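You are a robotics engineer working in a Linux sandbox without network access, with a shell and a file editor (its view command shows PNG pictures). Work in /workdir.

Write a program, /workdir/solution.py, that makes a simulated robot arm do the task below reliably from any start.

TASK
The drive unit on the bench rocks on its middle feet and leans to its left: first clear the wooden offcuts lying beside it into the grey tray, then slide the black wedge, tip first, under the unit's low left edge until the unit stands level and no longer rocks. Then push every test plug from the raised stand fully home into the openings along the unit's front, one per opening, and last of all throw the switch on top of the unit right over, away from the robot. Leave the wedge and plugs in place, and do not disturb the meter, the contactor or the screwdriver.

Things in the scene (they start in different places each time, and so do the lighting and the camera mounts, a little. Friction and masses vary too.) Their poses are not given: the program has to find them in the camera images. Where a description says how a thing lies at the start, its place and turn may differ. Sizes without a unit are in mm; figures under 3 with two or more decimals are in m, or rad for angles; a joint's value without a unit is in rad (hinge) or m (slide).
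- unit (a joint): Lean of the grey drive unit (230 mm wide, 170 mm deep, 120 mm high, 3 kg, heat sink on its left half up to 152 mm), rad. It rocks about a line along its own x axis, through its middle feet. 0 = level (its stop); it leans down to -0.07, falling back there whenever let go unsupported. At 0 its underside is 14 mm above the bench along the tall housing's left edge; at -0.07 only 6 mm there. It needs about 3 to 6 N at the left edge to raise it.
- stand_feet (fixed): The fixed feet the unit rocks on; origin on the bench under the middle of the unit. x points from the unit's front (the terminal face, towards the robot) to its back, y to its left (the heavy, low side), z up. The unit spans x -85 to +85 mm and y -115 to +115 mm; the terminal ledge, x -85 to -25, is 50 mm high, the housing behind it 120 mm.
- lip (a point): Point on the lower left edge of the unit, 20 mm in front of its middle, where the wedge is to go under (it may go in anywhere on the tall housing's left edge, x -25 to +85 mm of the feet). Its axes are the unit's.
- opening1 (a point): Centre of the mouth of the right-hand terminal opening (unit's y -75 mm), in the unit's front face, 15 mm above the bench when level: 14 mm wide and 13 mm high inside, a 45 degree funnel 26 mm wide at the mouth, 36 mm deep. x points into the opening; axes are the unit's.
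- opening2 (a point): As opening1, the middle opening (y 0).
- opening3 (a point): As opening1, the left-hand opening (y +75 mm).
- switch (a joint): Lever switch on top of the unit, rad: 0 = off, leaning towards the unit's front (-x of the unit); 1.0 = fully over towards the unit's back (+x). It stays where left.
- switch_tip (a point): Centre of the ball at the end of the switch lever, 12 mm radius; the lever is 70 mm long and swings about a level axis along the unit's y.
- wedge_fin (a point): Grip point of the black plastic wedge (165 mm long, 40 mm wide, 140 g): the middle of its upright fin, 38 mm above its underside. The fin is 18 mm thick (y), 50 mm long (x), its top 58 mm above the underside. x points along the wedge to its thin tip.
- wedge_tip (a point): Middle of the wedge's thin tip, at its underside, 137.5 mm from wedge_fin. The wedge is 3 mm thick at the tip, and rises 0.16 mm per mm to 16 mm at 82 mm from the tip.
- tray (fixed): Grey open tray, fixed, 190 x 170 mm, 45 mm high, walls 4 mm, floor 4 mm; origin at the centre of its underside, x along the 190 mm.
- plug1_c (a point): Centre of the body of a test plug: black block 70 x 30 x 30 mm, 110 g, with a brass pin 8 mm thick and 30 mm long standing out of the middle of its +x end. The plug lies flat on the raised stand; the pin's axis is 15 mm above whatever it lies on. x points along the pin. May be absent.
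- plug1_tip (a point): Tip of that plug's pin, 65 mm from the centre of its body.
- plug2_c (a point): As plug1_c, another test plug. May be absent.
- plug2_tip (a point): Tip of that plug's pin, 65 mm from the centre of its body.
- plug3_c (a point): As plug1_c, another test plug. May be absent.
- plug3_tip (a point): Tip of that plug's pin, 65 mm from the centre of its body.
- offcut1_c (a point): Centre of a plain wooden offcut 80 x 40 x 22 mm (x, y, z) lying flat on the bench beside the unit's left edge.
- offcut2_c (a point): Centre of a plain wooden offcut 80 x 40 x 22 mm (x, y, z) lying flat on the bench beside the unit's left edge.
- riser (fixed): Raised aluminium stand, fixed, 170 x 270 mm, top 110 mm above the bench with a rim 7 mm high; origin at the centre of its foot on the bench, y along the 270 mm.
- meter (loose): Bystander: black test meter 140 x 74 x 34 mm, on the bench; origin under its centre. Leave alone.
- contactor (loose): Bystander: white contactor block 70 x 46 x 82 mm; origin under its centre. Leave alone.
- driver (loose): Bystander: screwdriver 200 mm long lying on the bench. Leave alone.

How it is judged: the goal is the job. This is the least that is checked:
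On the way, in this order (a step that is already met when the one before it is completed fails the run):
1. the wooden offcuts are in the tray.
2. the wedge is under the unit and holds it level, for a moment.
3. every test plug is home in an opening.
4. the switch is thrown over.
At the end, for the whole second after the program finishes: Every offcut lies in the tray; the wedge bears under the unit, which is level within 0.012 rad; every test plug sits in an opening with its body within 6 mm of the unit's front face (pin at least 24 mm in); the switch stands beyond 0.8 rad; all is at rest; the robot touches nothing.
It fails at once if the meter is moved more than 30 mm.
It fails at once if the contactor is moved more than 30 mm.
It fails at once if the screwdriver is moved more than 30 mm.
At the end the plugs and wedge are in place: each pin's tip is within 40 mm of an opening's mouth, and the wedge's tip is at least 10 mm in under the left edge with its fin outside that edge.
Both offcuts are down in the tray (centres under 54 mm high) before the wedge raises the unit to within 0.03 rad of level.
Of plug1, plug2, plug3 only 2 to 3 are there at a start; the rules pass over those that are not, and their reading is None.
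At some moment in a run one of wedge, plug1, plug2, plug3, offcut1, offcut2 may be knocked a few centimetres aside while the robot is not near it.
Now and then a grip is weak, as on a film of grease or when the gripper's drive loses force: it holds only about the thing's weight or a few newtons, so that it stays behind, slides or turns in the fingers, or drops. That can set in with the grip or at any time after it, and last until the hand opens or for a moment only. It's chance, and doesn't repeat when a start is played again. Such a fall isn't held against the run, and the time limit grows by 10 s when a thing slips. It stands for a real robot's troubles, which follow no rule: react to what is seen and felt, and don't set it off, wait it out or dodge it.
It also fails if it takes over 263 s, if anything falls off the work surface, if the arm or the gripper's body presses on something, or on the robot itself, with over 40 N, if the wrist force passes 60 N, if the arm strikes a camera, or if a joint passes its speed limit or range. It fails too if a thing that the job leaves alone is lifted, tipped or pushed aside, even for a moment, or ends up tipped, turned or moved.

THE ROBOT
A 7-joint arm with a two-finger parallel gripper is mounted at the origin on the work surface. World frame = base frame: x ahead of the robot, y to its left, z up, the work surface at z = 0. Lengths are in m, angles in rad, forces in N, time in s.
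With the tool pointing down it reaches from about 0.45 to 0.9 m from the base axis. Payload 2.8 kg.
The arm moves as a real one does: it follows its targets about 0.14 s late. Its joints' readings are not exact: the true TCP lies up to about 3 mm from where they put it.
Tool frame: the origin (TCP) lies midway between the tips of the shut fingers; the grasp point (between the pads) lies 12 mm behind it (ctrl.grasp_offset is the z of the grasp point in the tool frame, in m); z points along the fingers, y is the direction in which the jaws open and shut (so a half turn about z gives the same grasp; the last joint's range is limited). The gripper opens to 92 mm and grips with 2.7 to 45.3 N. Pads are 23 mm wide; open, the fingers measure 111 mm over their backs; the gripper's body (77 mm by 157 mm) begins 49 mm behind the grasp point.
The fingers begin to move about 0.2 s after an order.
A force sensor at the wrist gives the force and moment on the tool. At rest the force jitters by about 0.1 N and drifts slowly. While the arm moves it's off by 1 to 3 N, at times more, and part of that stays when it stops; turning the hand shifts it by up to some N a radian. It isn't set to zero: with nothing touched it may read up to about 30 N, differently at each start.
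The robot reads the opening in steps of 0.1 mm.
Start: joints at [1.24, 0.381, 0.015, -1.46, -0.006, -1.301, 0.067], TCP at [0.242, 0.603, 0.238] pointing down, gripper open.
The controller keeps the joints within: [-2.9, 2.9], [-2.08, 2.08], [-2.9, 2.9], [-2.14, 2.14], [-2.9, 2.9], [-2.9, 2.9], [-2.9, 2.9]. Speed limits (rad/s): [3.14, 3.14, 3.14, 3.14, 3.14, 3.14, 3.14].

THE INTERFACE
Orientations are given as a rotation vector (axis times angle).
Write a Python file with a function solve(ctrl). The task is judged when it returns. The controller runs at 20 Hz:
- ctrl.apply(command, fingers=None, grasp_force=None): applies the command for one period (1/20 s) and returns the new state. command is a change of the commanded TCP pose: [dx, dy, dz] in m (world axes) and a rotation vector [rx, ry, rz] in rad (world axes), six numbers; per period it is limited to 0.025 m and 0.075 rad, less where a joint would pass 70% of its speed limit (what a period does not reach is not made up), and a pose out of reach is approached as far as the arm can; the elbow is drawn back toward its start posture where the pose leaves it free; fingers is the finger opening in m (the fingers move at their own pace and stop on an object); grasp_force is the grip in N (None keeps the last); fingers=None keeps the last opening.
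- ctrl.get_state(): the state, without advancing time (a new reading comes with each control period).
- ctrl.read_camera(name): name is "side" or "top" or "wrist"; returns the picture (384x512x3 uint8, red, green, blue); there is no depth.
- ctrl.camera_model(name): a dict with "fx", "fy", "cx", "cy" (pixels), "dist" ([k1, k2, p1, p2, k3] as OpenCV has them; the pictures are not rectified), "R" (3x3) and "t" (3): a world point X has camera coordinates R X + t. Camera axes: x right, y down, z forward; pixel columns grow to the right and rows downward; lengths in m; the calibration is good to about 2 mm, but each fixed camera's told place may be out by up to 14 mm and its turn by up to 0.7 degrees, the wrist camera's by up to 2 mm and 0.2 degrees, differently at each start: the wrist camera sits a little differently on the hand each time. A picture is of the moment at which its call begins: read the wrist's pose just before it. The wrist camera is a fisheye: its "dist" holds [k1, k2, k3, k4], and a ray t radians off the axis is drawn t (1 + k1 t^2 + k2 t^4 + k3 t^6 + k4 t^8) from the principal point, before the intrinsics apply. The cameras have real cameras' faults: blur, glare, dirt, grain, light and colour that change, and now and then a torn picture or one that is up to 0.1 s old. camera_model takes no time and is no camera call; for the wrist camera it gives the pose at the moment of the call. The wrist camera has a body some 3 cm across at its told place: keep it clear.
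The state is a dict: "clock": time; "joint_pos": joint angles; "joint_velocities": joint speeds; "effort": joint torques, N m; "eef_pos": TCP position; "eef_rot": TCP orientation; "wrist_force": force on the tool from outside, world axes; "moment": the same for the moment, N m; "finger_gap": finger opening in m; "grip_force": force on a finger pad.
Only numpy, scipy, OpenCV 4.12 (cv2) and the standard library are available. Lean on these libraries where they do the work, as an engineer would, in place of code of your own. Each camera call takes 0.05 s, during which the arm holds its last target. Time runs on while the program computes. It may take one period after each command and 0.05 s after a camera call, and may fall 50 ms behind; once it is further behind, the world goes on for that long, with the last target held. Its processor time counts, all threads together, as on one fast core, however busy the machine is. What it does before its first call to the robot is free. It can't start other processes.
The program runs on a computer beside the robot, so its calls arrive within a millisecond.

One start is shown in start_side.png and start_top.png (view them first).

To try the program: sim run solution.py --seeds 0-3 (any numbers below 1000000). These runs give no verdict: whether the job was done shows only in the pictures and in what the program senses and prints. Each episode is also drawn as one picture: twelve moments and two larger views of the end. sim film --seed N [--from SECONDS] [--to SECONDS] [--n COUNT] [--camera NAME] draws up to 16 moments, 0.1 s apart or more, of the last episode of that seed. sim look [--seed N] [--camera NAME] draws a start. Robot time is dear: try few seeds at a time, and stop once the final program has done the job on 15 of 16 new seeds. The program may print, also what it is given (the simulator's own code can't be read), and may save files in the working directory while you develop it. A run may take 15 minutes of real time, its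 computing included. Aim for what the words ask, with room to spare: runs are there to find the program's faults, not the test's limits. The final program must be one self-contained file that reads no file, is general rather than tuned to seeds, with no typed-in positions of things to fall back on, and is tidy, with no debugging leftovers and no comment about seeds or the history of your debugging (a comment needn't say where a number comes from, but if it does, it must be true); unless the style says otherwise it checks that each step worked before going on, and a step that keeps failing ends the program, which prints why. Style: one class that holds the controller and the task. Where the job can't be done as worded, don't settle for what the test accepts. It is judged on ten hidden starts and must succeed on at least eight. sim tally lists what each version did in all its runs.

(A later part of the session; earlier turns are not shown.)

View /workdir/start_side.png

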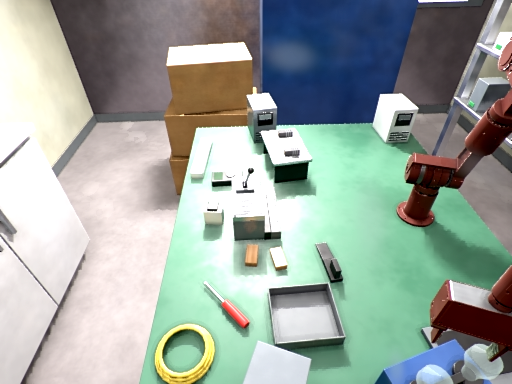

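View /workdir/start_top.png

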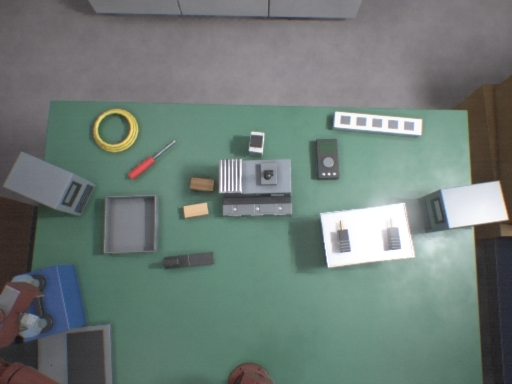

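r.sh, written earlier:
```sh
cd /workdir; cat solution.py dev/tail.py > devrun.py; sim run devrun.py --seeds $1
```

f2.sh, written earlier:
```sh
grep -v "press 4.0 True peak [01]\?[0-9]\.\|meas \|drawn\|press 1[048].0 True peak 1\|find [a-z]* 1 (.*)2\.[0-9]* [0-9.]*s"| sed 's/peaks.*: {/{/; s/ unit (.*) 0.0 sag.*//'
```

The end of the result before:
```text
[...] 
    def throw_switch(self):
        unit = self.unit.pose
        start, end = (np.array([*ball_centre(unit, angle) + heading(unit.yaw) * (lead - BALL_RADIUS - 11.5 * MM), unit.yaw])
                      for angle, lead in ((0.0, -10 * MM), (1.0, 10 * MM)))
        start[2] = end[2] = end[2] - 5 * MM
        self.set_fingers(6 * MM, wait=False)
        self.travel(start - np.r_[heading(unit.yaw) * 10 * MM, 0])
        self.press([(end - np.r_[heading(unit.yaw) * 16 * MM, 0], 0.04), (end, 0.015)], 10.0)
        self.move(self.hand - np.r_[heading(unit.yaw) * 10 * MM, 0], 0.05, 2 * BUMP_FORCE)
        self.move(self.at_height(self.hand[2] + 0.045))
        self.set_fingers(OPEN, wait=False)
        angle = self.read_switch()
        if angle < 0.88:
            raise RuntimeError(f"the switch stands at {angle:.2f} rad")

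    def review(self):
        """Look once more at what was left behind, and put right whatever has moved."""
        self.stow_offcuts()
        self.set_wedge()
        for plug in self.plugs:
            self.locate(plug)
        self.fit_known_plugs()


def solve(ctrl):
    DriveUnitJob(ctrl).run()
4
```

```bash
cd /workdir && cat solution.py
```

```bash
cd /workdir && cat r.sh f2.sh; sim tally | tail -20
```

```text
"""Level a drive unit with a wedge, fit its test plugs and throw its switch.

The top camera gives a first guess of where the fixed things are.  Everything the hand touches is
measured with the wrist camera, by fitting a model's edges to the picture, just before and after it
is handled.  Contacts are made under watch of the wrist force, and hand poses are chosen by their
clearance from the things seen.  The wedge and the plugs are first laid down in line with where they
go, then looked at and gripped afresh, so that a slip on the way does not spoil the insertion.
"""
from collections import namedtuple
from itertools import product
from types import SimpleNamespace

import cv2
import numpy as np
from scipy.ndimage import maximum_filter
from scipy.optimize import linear_sum_assignment
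from scipy.spatial.transform import Rotation

MM = 1e-3
PERIOD = 0.05
QUARTER = np.pi / 2
WORK_X, WORK_Y = (0.3, 0.9), (-0.55, 0.55)      # the part of the bench that is searched

SPEED, ACCELERATION, TURN_SPEED = 0.35, 1.2, 1.2
BUMP_FORCE = 18.0                               # stops any free move
WRIST_TURN = 2.35                               # how far the hand may turn from the arm's heading
SHOULDER_HEIGHT, TOOL_LENGTH, CLOSEST_WRIST = 0.21, 0.295, 0.388
OPEN = 0.09
TRIES = 5

# The looks taken for a loose thing: height of the fingers, step aside, reach of the search, least score.
LOOKS = ((0.09, 0.0, 0.06, 1.75), (0.11, 0.06, 0.11, 1.55), (0.13, -0.06, 0.11, 1.45), (0.2, 0.0, 0.25, 1.45))
AWRY_SCORE = 1.8

# The unit, in its own frame.
FRONT, LEFT_EDGE = -85 * MM, 115 * MM
OPENINGS = (-75 * MM, 0.0, 75 * MM)
LEAN = -0.07
LEVER_PIVOT, LEVER_LENGTH, LEVER_OFF = np.array([35, -45, 142]) * MM, 70 * MM, -0.5
BALL_RADIUS = 12 * MM

WEDGE_TIP = 137.5 * MM                          # from the fin
WEDGE_DEPTH = (14 - 3) / 0.16 * MM              # of the tip under the edge when the unit is level
PLUG_HALF, PLUG_TIP = 35 * MM, 65 * MM
PLUG_RIBS = np.array([-28, -19, -10, -1]) * MM  # pale bands, 4 mm wide, round the body
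PLUG_LIFT = 2.8 * MM                            # a pin that is slid in flat catches on a step in the middle opening
STAND_TOP, TRAY_FLOOR = 110 * MM, 4 * MM

Pose = namedtuple("Pose", "x y z yaw pitch lean", defaults=(0.0, 0.0))
Fit = namedtuple("Fit", "pose score")
View = namedtuple("View", "levels model eye hand bench_green faint")


# ---------------------------------------------------------------- geometry

def wrap(angle, period=2 * np.pi):
    return (angle + period / 2) % period - period / 2


def rotation(pose):
    return Rotation.from_euler("ZYX", pose[3:]).as_matrix()


def to_world(pose, points):
    return np.asarray(points) @ rotation(pose).T + pose[:3]


def to_local(pose, points):
    return (np.asarray(points) - pose[:3]) @ rotation(pose)


def heading(yaw):
    return np.array([np.cos(yaw), np.sin(yaw), 0.0])


def offset(frame, x=0.0, y=0.0, z=0.0, yaw=0.0):
    """The level pose that lies at (x, y, z, yaw) from a frame."""
    return Pose(*to_world(Pose(*frame[:4]), [x, y, z]), frame[3] + yaw)


def seen_from(frame, pose):
    """The inverse of offset: a pose's (x, y, z, yaw) from a frame."""
    return Pose(*to_local(Pose(*frame[:4]), pose[:3]), wrap(pose[3] - frame[3]))


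def apart(a, b):
    return np.hypot(a[0] - b[0], a[1] - b[1])


def box(x0, x1, y0, y1, z0, z1):
    """Low and high corner of a box given in mm."""
    return np.array([[x0, y0, z0], [x1, y1, z1]]) * MM


def walls(x, y, z0, z1):
    return [box(-x, 4 - x, -y, y, z0, z1), box(x - 4, x, -y, y, z0, z1),
            box(-x, x, -y, 4 - y, z0, z1), box(-x, x, y - 4, y, z0, z1)]


def rect(x0, x1, y0, y1, z):
    corners = [(x0, y0, z), (x1, y0, z), (x1, y1, z), (x0, y1, z)]
    return list(zip(corners, corners[1:] + corners[:1]))


def posts(x0, x1, y0, y1, z0, z1):
    return [((x, y, z0), (x, y, z1)) for x, y in product((x0, x1), (y0, y1))]


def sample_edges(edges, step):
    """Points along edges given in mm, and the edges' directions there."""
    points, directions = [], []
    for a, b in np.array(edges, float):
        length = np.linalg.norm(b - a)
        n = max(2, round(length / step))
        points.append(a + np.outer((np.arange(n) + 0.5) / n, b - a))
        directions.append(np.tile((b - a) / length, (n, 1)))
    return np.vstack(points) * MM, np.vstack(directions)


def sample_surface(boxes, step=14 * MM):
    points = []
    for low, high in boxes:
        axes = [np.linspace(a, b, int((b - a) / step) + 2) for a, b in zip(low, high)]
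        grid = np.stack(np.meshgrid(*axes), -1).reshape(-1, 3)
        points.append(grid[((grid == low) | (grid == high)).any(1)])
    return np.vstack(points)


def hidden(points, eye, boxes, skin=0.6 * MM):
    """Which points one of the boxes hides from the eye."""
    out = np.zeros(len(points), bool)
    ray = eye - points + 1e-12
    for low, high in boxes:
        a, b = (low + skin - points) / ray, (high - skin - points) / ray
        out |= np.maximum(np.minimum(a, b).max(1), 0) < np.minimum(np.maximum(a, b).min(1), 1)
    return out


def clearance(points, things):
    """Least distance from the points to the things, negative if they overlap."""
    least = np.inf
    centre = points.mean(0)
    spread = np.linalg.norm(points[:, :2] - centre[:2], axis=1).max()
    for thing in things:
        if apart(centre, thing.pose) < spread + thing.shape.radius + 0.05:
            local = to_local(thing.pose, points)
            for low, high in thing.shape.boxes:
                gap = np.maximum(low - local, local - high)
                least = min(least, (np.linalg.norm(np.maximum(gap, 0), axis=1) + np.minimum(gap.max(1), 0)).min())
    return least


def shape(name, boxes, tops, edges, step, middle=0.0, **handling):
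    """Model of a thing, in mm.

    boxes: its bulk.  tops: level rectangles (x0, x1, y0, y1, z, material) that the search looks for,
    about the point that lies middle (m) along its x.  edges: what the fit lays onto a picture.  For a loose thing also:
    width: the jaws' gap on it.  grips: the TCP's places (x, z) on it, best first.
    flips: the hand's turns on it that suit the job.  view: the hand's turn from the unit's when looking at it.
    carriage: the least lift, the speed and the clearance with which it is carried (m, m/s, m).
    """
    radius = np.linalg.norm(np.abs(boxes).max((0, 1))[:2])
    return SimpleNamespace(name=name, boxes=boxes, tops=tops, radius=radius, edges=sample_edges(edges, step),
                           surface=sample_surface(boxes), middle=middle, **handling)


def thing(model, pose):
    return SimpleNamespace(shape=model, pose=pose, done=False)


FIN_EDGES = rect(-25, 25, -9, 9, 58) + posts(-25, 25, -9, 9, 16, 58)
FIN = sample_edges(FIN_EDGES, 3)
PIN = sample_edges([((37, y, 15), (62, y, 15)) for y in (-4, 4)], 2)

UNIT = shape("unit", [box(-85, -25, -115, 115, 5, 50), box(-25, 85, -115, 115, 14, 120),
                      box(-25, 85, 35, 115, 120, 152), box(0, 70, -70, -20, 120, 135)],
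             [(-85, -25, -115, 115, 50, "grey"), (-25, 85, -115, 115, 120, "grey")],
             rect(-85, -25, -115, 115, 50) + rect(-25, 85, -115, 115, 120) + posts(-25, 85, -115, 115, 50, 120), 5)
LEVER = shape("lever", [box(0, 95, -58, -32, 135, 225)], [], rect(0, 95, -58, -32, 225), 50)
TRAY = shape("tray", walls(95, 85, 0, 45), [(-95, 95, -85, 85, 45, "grey")],
             rect(-94, 94, -84, 84, 45) + rect(-95, 95, -85, 85, 0), 6)
STAND = shape("stand", [box(-85, 85, -135, 135, 0, 110)] + walls(85, 135, 110, 117),
              [(-85, 85, -135, 135, 117, "grey")], rect(-85, 85, -135, 135, 117), 6)
DRIVER = shape("screwdriver", [box(-103, 5, -16, 16, 0, 30), box(5, 103, -7, 7, 0, 20)],
               [(-100, 0, -13, 13, 14, "red"), (0, 100, -3, 3, 10, "grey")], rect(-100, 0, -13, 13, 14), 6)
OFFCUT = shape("offcut", [box(-40, 40, -20, 20, 0, 22)], [(-40, 40, -20, 20, 22, "wood")],
               rect(-40, 40, -20, 20, 22) + rect(-40, 40, -20, 20, 0) + posts(-40, 40, -20, 20, 0, 22), 4,
               width=40 * MM, grips=[(x, 6) for x in (0, 8, -8, 16, -16, 26, -26)], flips=(0, np.pi), view=QUARTER,
               carriage=(22 * MM, 0.25, 18 * MM))
WEDGE = shape("wedge", [box(-27.5, 55.5, -20, 20, 0, 16), box(55.5, 95, -20, 20, 0, 9.5),
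                        box(95, 137.5, -20, 20, 0, 3), box(-25, 25, -9, 9, 16, 58)],
              [(-82.5, 82.5, -20, 20, 10, "black")],
              rect(-27.5, 55.5, -20, 20, 16) + rect(-27.5, 137.5, -20, 20, 0) + FIN_EDGES
              + [((55.5, y, 16), (137.5, y, 3)) for y in (-20, 20)], 4,
              width=18 * MM, grips=[(-4, 26), (6, 26)], flips=(np.pi,), view=QUARTER, middle=55 * MM,
              carriage=(8 * MM, 0.1, 8 * MM))     # low and slow, or it would topple if it fell
PLUG = shape("plug", [box(-35, 35, -15, 15, 0, 30), box(35, 65, -4, 4, 14, 16)], [(-35, 35, -15, 15, 30, "black")],
             rect(-35, 35, -15, 15, 30) + rect(-35, 35, -15, 15, 0) + posts(-35, 35, -15, 15, 0, 30), 3,
             width=30 * MM, grips=[(x, z) for z in (6, 13) for x in (0, -10, 10, -22, 22)], flips=(0,), view=0.0,
             carriage=(22 * MM, 0.25, 18 * MM))
TAIL_GRIP = [(-20, 6)]                          # keeps the wrist camera off the housing while a plug goes in

# The gripper in the tool frame, a little larger than it is; a bracket stands out on the side away from the camera.
BODY = sample_surface([box(-28, 28, -81, 81, -150, -58), box(-44, -28, -50, 50, -110, -58),
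                       box(-59, -44, -24, 24, -100, -58)], 18 * MM)
FINGER = sample_surface([box(-11.5, 11.5, 0, 9.5, -58, 0)], 10 * MM)
CAMERA = sample_surface([box(-18, 18, -18, 18, -18, 18)], 20 * MM)
BODY_SHADE = 0.85                               # tangent of the angle beyond which the body blocks the wrist camera


def hand_rotation(hand, heel):
    """Tool orientation for a hand pose (x, y, z, yaw): down, heeled over towards the camera's side by heel, and
    leaning outward where the arm would be too folded."""
    x, y, z, yaw = hand[:4]
    radius = np.hypot(x, y)
    needed = np.sqrt(max(CLOSEST_WRIST ** 2 - (z + TOOL_LENGTH - SHOULDER_HEIGHT) ** 2, 0))
    tilt = np.clip((needed - radius) / TOOL_LENGTH, 0, 0.35)
    return Rotation.from_rotvec(np.array([-y, x, 0]) * tilt / radius) * Rotation.from_euler("xyz", [np.pi, heel, yaw])


def wrist_turn(hand):
    return wrap(hand[3] - np.arctan2(hand[1], hand[0]))


def hand_pose(pose):
    """A pose as a hand pose whose turn lies within the wrist's range."""
    turn = np.clip(wrist_turn(pose), -WRIST_TURN, WRIST_TURN)
    return np.array([*pose[:3], np.arctan2(pose[1], pose[0]) + turn])


# -------------------------------------------------------------- perception

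def make_view(image, model, hand):
    """A picture as log levels, evened out for exposure; hand is (position, rotation, gap) for the wrist camera."""
    image = cv2.GaussianBlur(image.astype(np.float32), (0, 0), 0.6)
    view = View(image, model, -np.asarray(model["R"]).T @ model["t"], hand, None, None)
    bench = np.stack(np.meshgrid(np.linspace(*WORK_X, 50), np.linspace(*WORK_Y, 80), 0), -1).reshape(-1, 3)
    u, v = project(view, bench[visible(view, bench)]).astype(int).T
    black = 0.8 * np.percentile(image[v, u].min(1), 0.5)
    gain = max(np.median(image[v, u, 1]) - black, 1.0)
    levels = np.log(np.maximum(image - black, 0) / gain + 0.25).astype(np.float32)
    green = np.percentile(levels[v, u, 1] - levels[v, u, 0], 70)
    grain = np.median(np.abs(levels[v + 1, u + 1] - levels[v, u]))
    return view._replace(levels=levels, bench_green=max(green, 0.1), faint=np.hypot(0.015, 1.5 * grain))


def raised(view, rise):
    """A wrist view with its camera taken to be this much higher."""
    eye, (position, *rest) = view.eye + [0, 0, rise], view.hand
    return view._replace(eye=eye, model={**view.model, "t": -np.asarray(view.model["R"]) @ eye},
                         hand=(position + [0, 0, rise], *rest))


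def project(view, points):
    m = view.model
    camera = (np.asarray(m["R"]) @ points.reshape(-1, 3).T).T + m["t"]
    x, y, z = camera.T
    k = m["dist"]
    if view.hand:
        r = np.hypot(x, y) + 1e-9
        angle = np.arctan2(r, z)
        scale = angle * np.polyval([*k[::-1], 1], np.minimum(angle, 2.0) ** 2) / r
        x, y = x * scale, y * scale
    else:
        x, y = x / z, y / z
        r2 = x * x + y * y
        scale = np.polyval([k[4], k[1], k[0], 1], r2)
        x, y = (x * scale + 2 * k[2] * x * y + k[3] * (r2 + 2 * x * x),
                y * scale + k[2] * (r2 + 2 * y * y) + 2 * k[3] * x * y)
    pixels = np.stack([m["fx"] * x + m["cx"], m["fy"] * y + m["cy"]], -1)
    return pixels.reshape(*points.shape[:-1], 2).astype(np.float32)


def visible(view, points, things=()):
    """Which points are inside the picture and not behind the gripper or one of the things."""
    pixels = project(view, points)
    ok = ((pixels > 4) & (pixels < np.array(view.levels.shape[1::-1]) - 5)).all(1)
    if view.hand:
        position, turn, gap = view.hand
        local, eye, half = (points - position) @ turn, (view.eye - position) @ turn, gap / 2 / MM
        ray = local - eye
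        ok &= (-ray[:, 0] < BODY_SHADE * ray[:, 2]) & (ray[:, 2] > 0.35 * np.linalg.norm(ray, axis=1))
        ok &= ~hidden(local, eye, [box(-13, 13, half - 2, half + 11, -70, 2), box(-13, 13, -half - 11, 2 - half, -70, 2)])
    for other in things:
        ok &= ~hidden(to_local(other.pose, points), to_local(other.pose, view.eye), other.shape.boxes)
    return ok


def sample(view, pixels):
    return cv2.remap(view.levels, pixels, None, cv2.INTER_LINEAR)


def likeness(view, levels, material, cell):
    """How well each pixel of a plan passes for a material, 0 to 1."""
    r, g, b = cv2.split(levels)
    bare = np.clip((0.7 - (g - r) / view.bench_green) / 0.35, 0, 1)
    warm = np.clip((r - b - 0.02) / 0.1, 0, 1)
    red = np.clip((r - g - 0.3) / 0.15, 0, 1)
    if material == "red":
        return red
    if material == "grey":
        return bare * (1 - warm)
    around = np.ones((int(55 * MM / cell) | 1,) * 2, np.uint8)
    dark = np.clip(cv2.morphologyEx(g, cv2.MORPH_BLACKHAT, around) / 0.3, 0, 1)
    if material == "wood":
        warmer = np.clip(cv2.morphologyEx(r - b, cv2.MORPH_TOPHAT, around) / 0.08, 0, 1) * (r - b > -0.03)
        return bare * np.maximum(warm, (0.3 + 0.5 * warmer) * (1 - dark)) * (1 - red)
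    return bare * (0.3 + 0.7 * dark) * (1 - 0.7 * warm)


def plan(views, xs, ys, z, material, things):
    """The pictures laid onto the level plane at height z, as edge direction (two channels) and likeness."""
    grid = np.stack(np.broadcast_arrays(xs[:, None], ys, z), -1)
    total, count = 0, 0
    for view in views:
        known = visible(view, grid.reshape(-1, 3), things).reshape(*grid.shape[:2], 1)
        levels = sample(view, project(view, grid))
        gx, gy = (cv2.Sobel(levels, -1, *order, scale=1 / 8) for order in ((0, 1), (1, 0)))
        xx, yy, xy = (gx * gx).mean(2), (gy * gy).mean(2), (gx * gy).mean(2)
< truncated lines 320-934 >
...03), hand[3]])
        self.heel = heel
        self.wait(0.5)
        self.move(hand + [0, 0, 16 * MM, 0], 0.12)
        self.wait(0.4)
        self.press([(hand, 0.02)], 5.0)
        self.set_fingers(0.0, 25.0)
        if self.glide(self.hand + [*shifts[-1][:2], 2 * MM, 0], 0.05):
            item.pose = way[-1]
        self.wait(0.3)
        self.set_fingers(gap)
        self.right_hand()
        self.locate(item)

    # ---- the steps

    def survey(self):
        """Find the fixed things, the offcuts and the wedge."""
        top = [self.snap("top", 5)]
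        centre, reach = np.mean([WORK_X, WORK_Y], 1), np.ptp([WORK_X, WORK_Y], axis=1) / 2
        found = []
        for model, turn, cell in ((UNIT, QUARTER, 4), (STAND, QUARTER, 4), (TRAY, QUARTER, 4), (DRIVER, np.pi, 3)):
            guess, = search(top, model, centre, reach, 0.0, np.arange(-turn, turn, 0.105), cell * MM, found)
            found.append(thing(model, refine(top, model, guess.pose._replace(lean=LEAN * (model is UNIT))).pose))
        self.unit, self.stand, self.tray, self.driver = found
        self.offcuts, self.wedge = [], None
        guess = self.unit.pose

        self.move(self.at_height(max(self.hand[2], 0.28)))
        beside = offset(guess, -0.06, LEFT_EDGE + 0.07)
        views = [self.look(self.tray.pose, guess.yaw + QUARTER, 0.22),
                 self.look(beside, guess.yaw + QUARTER, 0.19, -0.05),
                 self.look(offset(guess, -0.07, 0.05), guess.yaw, 0.2)]
        self.measure(self.unit, views)
        views = self.register(views)
        for fixture in found[1:]:
            fixture.pose = fixture.pose._replace(x=fixture.pose.x + self.unit.pose.x - guess.x,
                                                 y=fixture.pose.y + self.unit.pose.y - guess.y)
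        self.measure(self.tray, views[:2])
        self.driver.pose = search(views[:2], DRIVER, self.driver.pose[:2], 0.03, 0.0,
                                  self.driver.pose.yaw + np.linspace(-0.2, 0.2, 9), 2 * MM)[0].pose
        wedges = self.find(WEDGE, views, offset(beside, -0.12), 0.22, 1.2)
        if not wedges:
            raise RuntimeError("the wedge is not to be seen")
        self.wedge = thing(WEDGE, wedges[0].pose)
        offcuts = self.find(OFFCUT, views, beside, 0.15, 1.2)[:2]
        if len(offcuts) < 2:
            raise RuntimeError("fewer than two offcuts are to be seen")
        self.offcuts = sorted((thing(OFFCUT, fit.pose) for fit in offcuts), key=lambda t: t.pose.x)

    def stowed(self, offcut):
        corners = to_world(offcut.pose, OFFCUT.surface)
        return self.within(self.tray, [*corners[corners[:, 2].argmin()], 0]) and corners[:, 2].mean() < 45 * MM

    def stow_offcuts(self):
        for offcut in self.offcuts:
            if offcut.done:
                continue
            self.locate(offcut)
            if not self.stowed(offcut):
                self.grasp(offcut)
                self.carry(self.tray_place(offcut))
                self.locate(offcut)
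            if not self.stowed(offcut):
                raise RuntimeError("the offcut is not lying in the tray")
            offcut.done = True
        self.count_offcuts()

    def count_offcuts(self):
        """Check that both offcuts show in the tray at once, so that one is not taken for the other."""
        views = []
        for aside in (0.0, 0.07, -0.07):
            views.append(self.look(self.tray.pose, self.unit.pose.yaw + QUARTER, 0.14, aside))
            sightings = self.find(OFFCUT, views, self.tray.pose, 0.11, 1.5)
            if len(sightings) >= 2:
                break
        for offcut in self.offcuts:
            offcut.done = False
        for offcut, sighting in self.match(OFFCUT, sightings):
            offcut.pose = sighting.pose
            offcut.done = self.stowed(offcut)
        for offcut in self.offcuts:
            if not offcut.done:
                pose, score = self.find_awry(offcut, views, self.tray.pose)
                if score > AWRY_SCORE:
                    offcut.pose = pose
                    offcut.done = self.stowed(offcut)
        if not all(offcut.done for offcut in self.offcuts):
            raise RuntimeError("the tray does not hold both offcuts")

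    def tray_place(self, offcut):
        """A free place in the tray for the held offcut."""
        frame = offset(self.tray.pose, z=TRAY_FLOOR, yaw=round(wrap(self.hand[3] - self.tray.pose.yaw) / QUARTER) * QUARTER)
        places = [offset(frame, x * MM, y * MM, yaw=self.hold.yaw) for x, y in product((-12, 0, 15), (38, -38, 45, -45, 0))]
        return max(places, key=lambda pose: min(self.room_above(self.hand_for(pose), 55 * MM, carried=offcut), 10 * MM))

    def wedge_pose(self, lane, depth, slant=0.0):
        """The wedge with its tip this deep under the left edge, which it crosses at the unit's x = lane."""
        return offset(offset(self.unit.pose, lane, LEFT_EDGE, yaw=slant - QUARTER), depth - WEDGE_TIP)

    def wedge_state(self):
        """The inverse of wedge_pose for where the wedge is: (lane, depth, slant)."""
        fin = seen_from(self.unit.pose, self.wedge.pose)
        slant = wrap(fin.yaw + QUARTER)
        to_edge = (fin.y - LEFT_EDGE) / max(np.cos(slant), 0.1)
        return fin.x + to_edge * np.sin(slant), WEDGE_TIP - to_edge, slant

    def wedge_way(self, lane, depth, slant):
        """Wedge poses from a start to just short of home, straightening once its tail is past what lies behind."""
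        return [self.wedge_pose(lane, depth, slant), self.wedge_pose(lane, max(depth, 30 * MM), slant),
                self.wedge_pose(lane, max(depth, WEDGE_DEPTH - 10 * MM))]

    def wedge_room(self, lane, depth, slant):
        way = np.array([pose[:4] for pose in self.wedge_way(lane, depth, slant)])
        poses = np.vstack([np.linspace(a, b, 4) for a, b in zip(way, way[1:])])
        return clearance(np.vstack([to_world(Pose(*pose), WEDGE.surface) for pose in poses]), [self.tray, self.driver])

    def wedge_aimed(self, room):
        """Whether the wedge can be slid in from where it lies, keeping this much room if it has yet to enter."""
        lane, depth, slant = self.wedge_state()
        return (-22 * MM < lane < 65 * MM and abs(slant) < 0.8 and depth > -50 * MM
                and (depth > 10 * MM or self.wedge_room(lane, depth, slant) > room))

    def wedge_home(self):
        _, depth, slant = self.wedge_state()
        return self.wedge_aimed(0.0) and abs(slant) < 0.3 and depth > WEDGE_DEPTH - 6.5 * MM

    def set_wedge(self):
        wedge = self.wedge
        self.locate(wedge)
        if not (wedge.done and self.wedge_home()):
            self.aim_wedge()
            lane, depth, slant = self.wedge_state()
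            self.grasp(wedge, WEDGE.grips)
            way = self.wedge_way(lane, depth, slant)[1:] + [self.wedge_pose(lane, WEDGE_DEPTH + 10 * MM)]
            hands = [self.hand_for(offset(pose, z=-0.4 * MM)) for pose in way]      # bearing on the bench
            wedge.done = self.press(zip(hands, (0.05, 0.04, 0.022)), 18.0)
            self.release()
            self.locate(wedge)
            if not (wedge.done and self.wedge_home()):
                raise RuntimeError(f"the wedge is {self.wedge_state()[1] / MM:.0f} mm in and not home and tight")
        self.unit.pose = self.unit.pose._replace(lean=0.0)

    def aim_wedge(self):
        """Lay the wedge before the left edge, on a slant if the screwdriver or the tray is in the straight way."""
        starts = [(lane * MM, -16 * MM - 20 * MM * abs(np.tan(slant)), slant)
                  for slant in (0, 0.2, -0.2, 0.4, -0.4, 0.6, -0.6) for lane in (10, -2, 25, -14, 40, 55)]
        start = max(starts, key=lambda s: min(self.wedge_room(*s), 20 * MM))
        room = min(self.wedge_room(*start) - 6 * MM, 8 * MM)
        for _ in range(2):
            if not self.wedge_aimed(room):
                self.grasp(self.wedge)
                self.carry(self.wedge_pose(*start), [], *self.wedge_detours())
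                self.locate(self.wedge)
        if not self.wedge_aimed(room):
            raise RuntimeError("the wedge does not line up with the unit's edge")

    def wedge_detours(self):
        """Ways that take the wedge's tip round the unit's front left corner."""
        tip = seen_from(self.unit.pose, offset(self.wedge.pose, WEDGE_TIP))
        for slant in (0, 0.3, -0.3, 0.6, -0.6, 0.9):
            outside = LEFT_EDGE + 14 * MM + 20 * MM * abs(np.sin(slant))
            yield [offset(offset(self.unit.pose, x, outside, yaw=slant - QUARTER), -WEDGE_TIP)
                   for x in (min(tip.x, FRONT - 35 * MM), FRONT)]

    def plug_error(self, plug, opening):
        """How far the body is from the unit's face, the pin's tip to the left of an opening, and the plug is turned."""
        pose = seen_from(self.unit.pose, plug.pose)
        return FRONT - pose.x - PLUG_HALF, pose.y + PLUG_TIP * np.sin(pose.yaw) - opening, pose.yaw

    def plug_home(self, plug, opening):
        gap, aside, yaw = self.plug_error(plug, opening)
        return abs(gap) < 3.6 * MM and abs(aside) < 10 * MM and abs(yaw) < 0.2 and plug.pose.z < 0.02

    def plug_aimed(self, plug, opening):
        gap, aside, yaw = self.plug_error(plug, opening)
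        slack = 5 * MM if gap > 26 * MM and self.cramped(plug, opening) else 12 * MM
        return -5 * MM < gap < 75 * MM and abs(aside) < slack and abs(yaw) < 0.2 and plug.pose.z < 0.02

    def plug_pose(self, opening, gap, left=0.0, z=0.0):
        return offset(self.unit.pose, FRONT - PLUG_HALF - gap, opening + left, z)

    def cramped(self, plug, opening):
        """Whether the stand leaves too little room to guide a gripped plug into this opening."""
        return any(self.best_grip(plug, self.plug_pose(opening, gap), TAIL_GRIP)[0] < 3 * MM for gap in (0.0, 38 * MM))

    def count_plugs(self, height):
        """Look the stand over for plugs that are not yet known."""
        views = [self.look(offset(self.stand.pose, -0.02, z=STAND_TOP), self.unit.pose.yaw, height, aside)
                 for aside in (-0.06, 0.06)]
        self.measure(self.stand, views)
        for fit in self.find(PLUG, views, self.stand.pose, 0.125, 1.65):
            if (len(self.plugs) < len(OPENINGS) and fit.pose.z > 0.05
                    and all(apart(fit.pose, plug.pose) > 0.02 for plug in self.plugs)):
                self.plugs.append(thing(PLUG, fit.pose))

    def fit_plugs(self):
        if not self.plugs:
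            self.count_plugs(0.12)
        self.fit_known_plugs()
        if len(self.plugs) < len(OPENINGS):
            self.count_plugs(0.08)
            self.fit_known_plugs()
        if len(self.plugs) < 2:
            raise RuntimeError("fewer than two plugs are to be seen")

    def fit_known_plugs(self):
        while loose := [p for p in self.plugs if not any(self.plug_home(p, y) for y in OPENINGS)]:
            plug = max(loose, key=lambda p: (p.pose.z < 0.05, p.pose.y))
            # From the left, so as not to carry a plug over another; but a cramped opening needs its neighbour empty.
            free = [y for y in OPENINGS[::-1] if not any(self.plug_home(p, y) for p in self.plugs)][:len(loose)]
            self.fit_plug(plug, sorted(free, key=lambda y: not self.cramped(plug, y)))

    def fit_plug(self, plug, openings):
        self.locate(plug)
        opening = next((y for y in openings if self.plug_aimed(plug, y)), openings[0])
        for _ in range(4):
            if not self.plug_aimed(plug, opening):
                self.aim_plug(plug, opening)
                self.locate(plug)
        if not self.plug_aimed(plug, opening):
            raise RuntimeError("the plug does not line up with its opening")
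        if not self.plug_home(plug, opening):
            self.insert_plug(plug, opening)
            self.locate(plug)
        if not self.plug_home(plug, opening):
            self.set_wedge()                    # the openings are out of line if the wedge has shifted
            raise RuntimeError(f"the plug stands {self.plug_error(plug, opening)[0] / MM:.0f} mm off the unit")

    def aim_plug(self, plug, opening):
        """Lay a plug before an opening.  Where the hand has no room for that, lay it beside and push it across."""
        unit = self.unit.pose
        gap, aside, yaw = self.plug_error(plug, opening)
        lying = plug.pose.z < 0.02 and abs(yaw) < 0.3
        if lying and 32 * MM < gap < 75 * MM and 0 < aside < 80 * MM and self.cramped(plug, opening):
            self.push(plug, unit.yaw - QUARTER, seen_from(unit, plug.pose).y - opening - MM, 8.0)
            return
        self.grasp(plug)
        if lying and gap < 32 * MM:
            self.move(self.hand - np.r_[heading(plug.pose.yaw) * (36 * MM - gap), 0], 0.04)
        places = [self.plug_pose(opening, back * MM, left * MM) for left, back in product(range(0, 70, 6), (38, 55))]
        place = max(places, key=lambda pose: min(
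            self.room_above(hand_pose(self.hand_for(pose)), PLUG.width + 12 * MM, carried=plug), 4 * MM))
        self.carry(place, [offset(place, y=seen_from(place, plug.pose).y)])

    def insert_plug(self, plug, opening):
        gap = self.plug_error(plug, opening)[0]
        if self.cramped(plug, opening):
            self.push(plug, self.unit.pose.yaw, gap, 14.0, 8 * MM)
            return
        self.grasp(plug, TAIL_GRIP)
        way = [self.plug_pose(opening, g, z=PLUG_LIFT) for g in (max(gap, 8 * MM), 4 * MM, -7 * MM)]
        self.press(zip(map(self.hand_for, way), (0.025, 0.03, 0.015)), 14.0)
        self.release()
        plug.pose = self.plug_pose(opening, max(self.plug_error(plug, opening)[0], 0.0))

    def read_switch(self):
        above = Pose(*ball_centre(self.unit.pose, 0.5), 0.0)
        return lever_angle([self.look(above, self.unit.pose.yaw, 0.04, aside) for aside in (0.05, -0.03)], self.unit.pose)

    def throw_switch(self):
        unit = self.unit.pose
        start, end = (np.array([*ball_centre(unit, angle) + heading(unit.yaw) * (lead - BALL_RADIUS - 11.5 * MM), unit.yaw])
                      for angle, lead in ((0.0, -10 * MM), (1.0, 10 * MM)))
        start[2] = end[2] = end[2] - 5 * MM
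        self.set_fingers(6 * MM, wait=False)
        self.travel(start - np.r_[heading(unit.yaw) * 10 * MM, 0])
        self.press([(end - np.r_[heading(unit.yaw) * 16 * MM, 0], 0.04), (end, 0.015)], 10.0)
        self.move(self.hand - np.r_[heading(unit.yaw) * 10 * MM, 0], 0.05, 2 * BUMP_FORCE)
        self.move(self.at_height(self.hand[2] + 0.045))
        self.set_fingers(OPEN, wait=False)
        angle = self.read_switch()
        if angle < 0.88:
            raise RuntimeError(f"the switch stands at {angle:.2f} rad")

    def review(self):
        """Look once more at what was left behind, and put right whatever has moved."""
        self.stow_offcuts()
        self.set_wedge()
        for plug in self.plugs:
            self.locate(plug)
        self.fit_known_plugs()


def solve(ctrl):
    DriveUnitJob(ctrl).run()
```

```text
cd /workdir; cat solution.py dev/tail.py > devrun.py; sim run devrun.py --seeds $1
grep -v "press 4.0 True peak [01]\?[0-9]\.\|meas \|drawn\|press 1[048].0 True peak 1\|find [a-z]* 1 (.*)2\.[0-9]* [0-9.]*s"| sed 's/peaks.*: {/{/; s/ unit (.*) 0.0 sag.*//'
versions 1-6: 25 runs
version 7, devrun.py: 1 runs, on seeds 2; peak wrist force 62 N, highest fall 0 mm, largest shift of a thing to be left alone 0 mm
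version 8, devrun.py: 1 runs, on seeds 2; peak wrist force 19 N, highest fall 0 mm, largest shift of a thing to be left alone 0 mm
version 9, devrun.py: 1 runs, on seeds 3; peak wrist force 22 N, highest fall 0 mm, largest shift of a thing to be left alone 0 mm
version 10, devrun.py: 2 runs, on seeds 1-2; peak wrist force 18 N, highest fall 1 mm, largest shift of a thing to be left alone 0 mm
version 11, devrun.py: 4 runs, on seeds 2-5; peak wrist force 19 N, highest fall 0 mm, largest shift of a thing to be left alone 0 mm
version 12, devrun.py: 4 runs, on seeds 6-8,13; peak wrist force 19 N, highest fall 0 mm, largest shift of a thing to be left alone 0 mm
version 13, devrun.py: 4 runs, on seeds 9-12; peak wrist force 42 N, highest fall 111 mm, largest shift of a thing to be left alone 0 mm
version 14, devrun.py: 4 runs, on seeds 9-12; peak wrist force 21 N, highest fall 132 mm, largest shift of a thing to be left alone 0 mm
version 15, devrun.py: 4 runs, on seeds 9-12; peak wrist force 22 N, highest fall 194 mm, largest shift of a thing to be left alone 0 mm
version 16, devrun.py: 1 runs, on seeds 17; peak wrist force 18 N, highest fall 0 mm, largest shift of a thing to be left alone 0 mm
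version 17, devrun.py: 1 runs, on seeds 11; peak wrist force 18 N, highest fall 168 mm, largest shift of a thing to be left alone 0 mm
version 18, devrun.py: 1 runs, on seeds 1; peak wrist force 2 N, highest fall 0 mm, largest shift of a thing to be left alone 0 mm
The program as it stands hasn't run.
```

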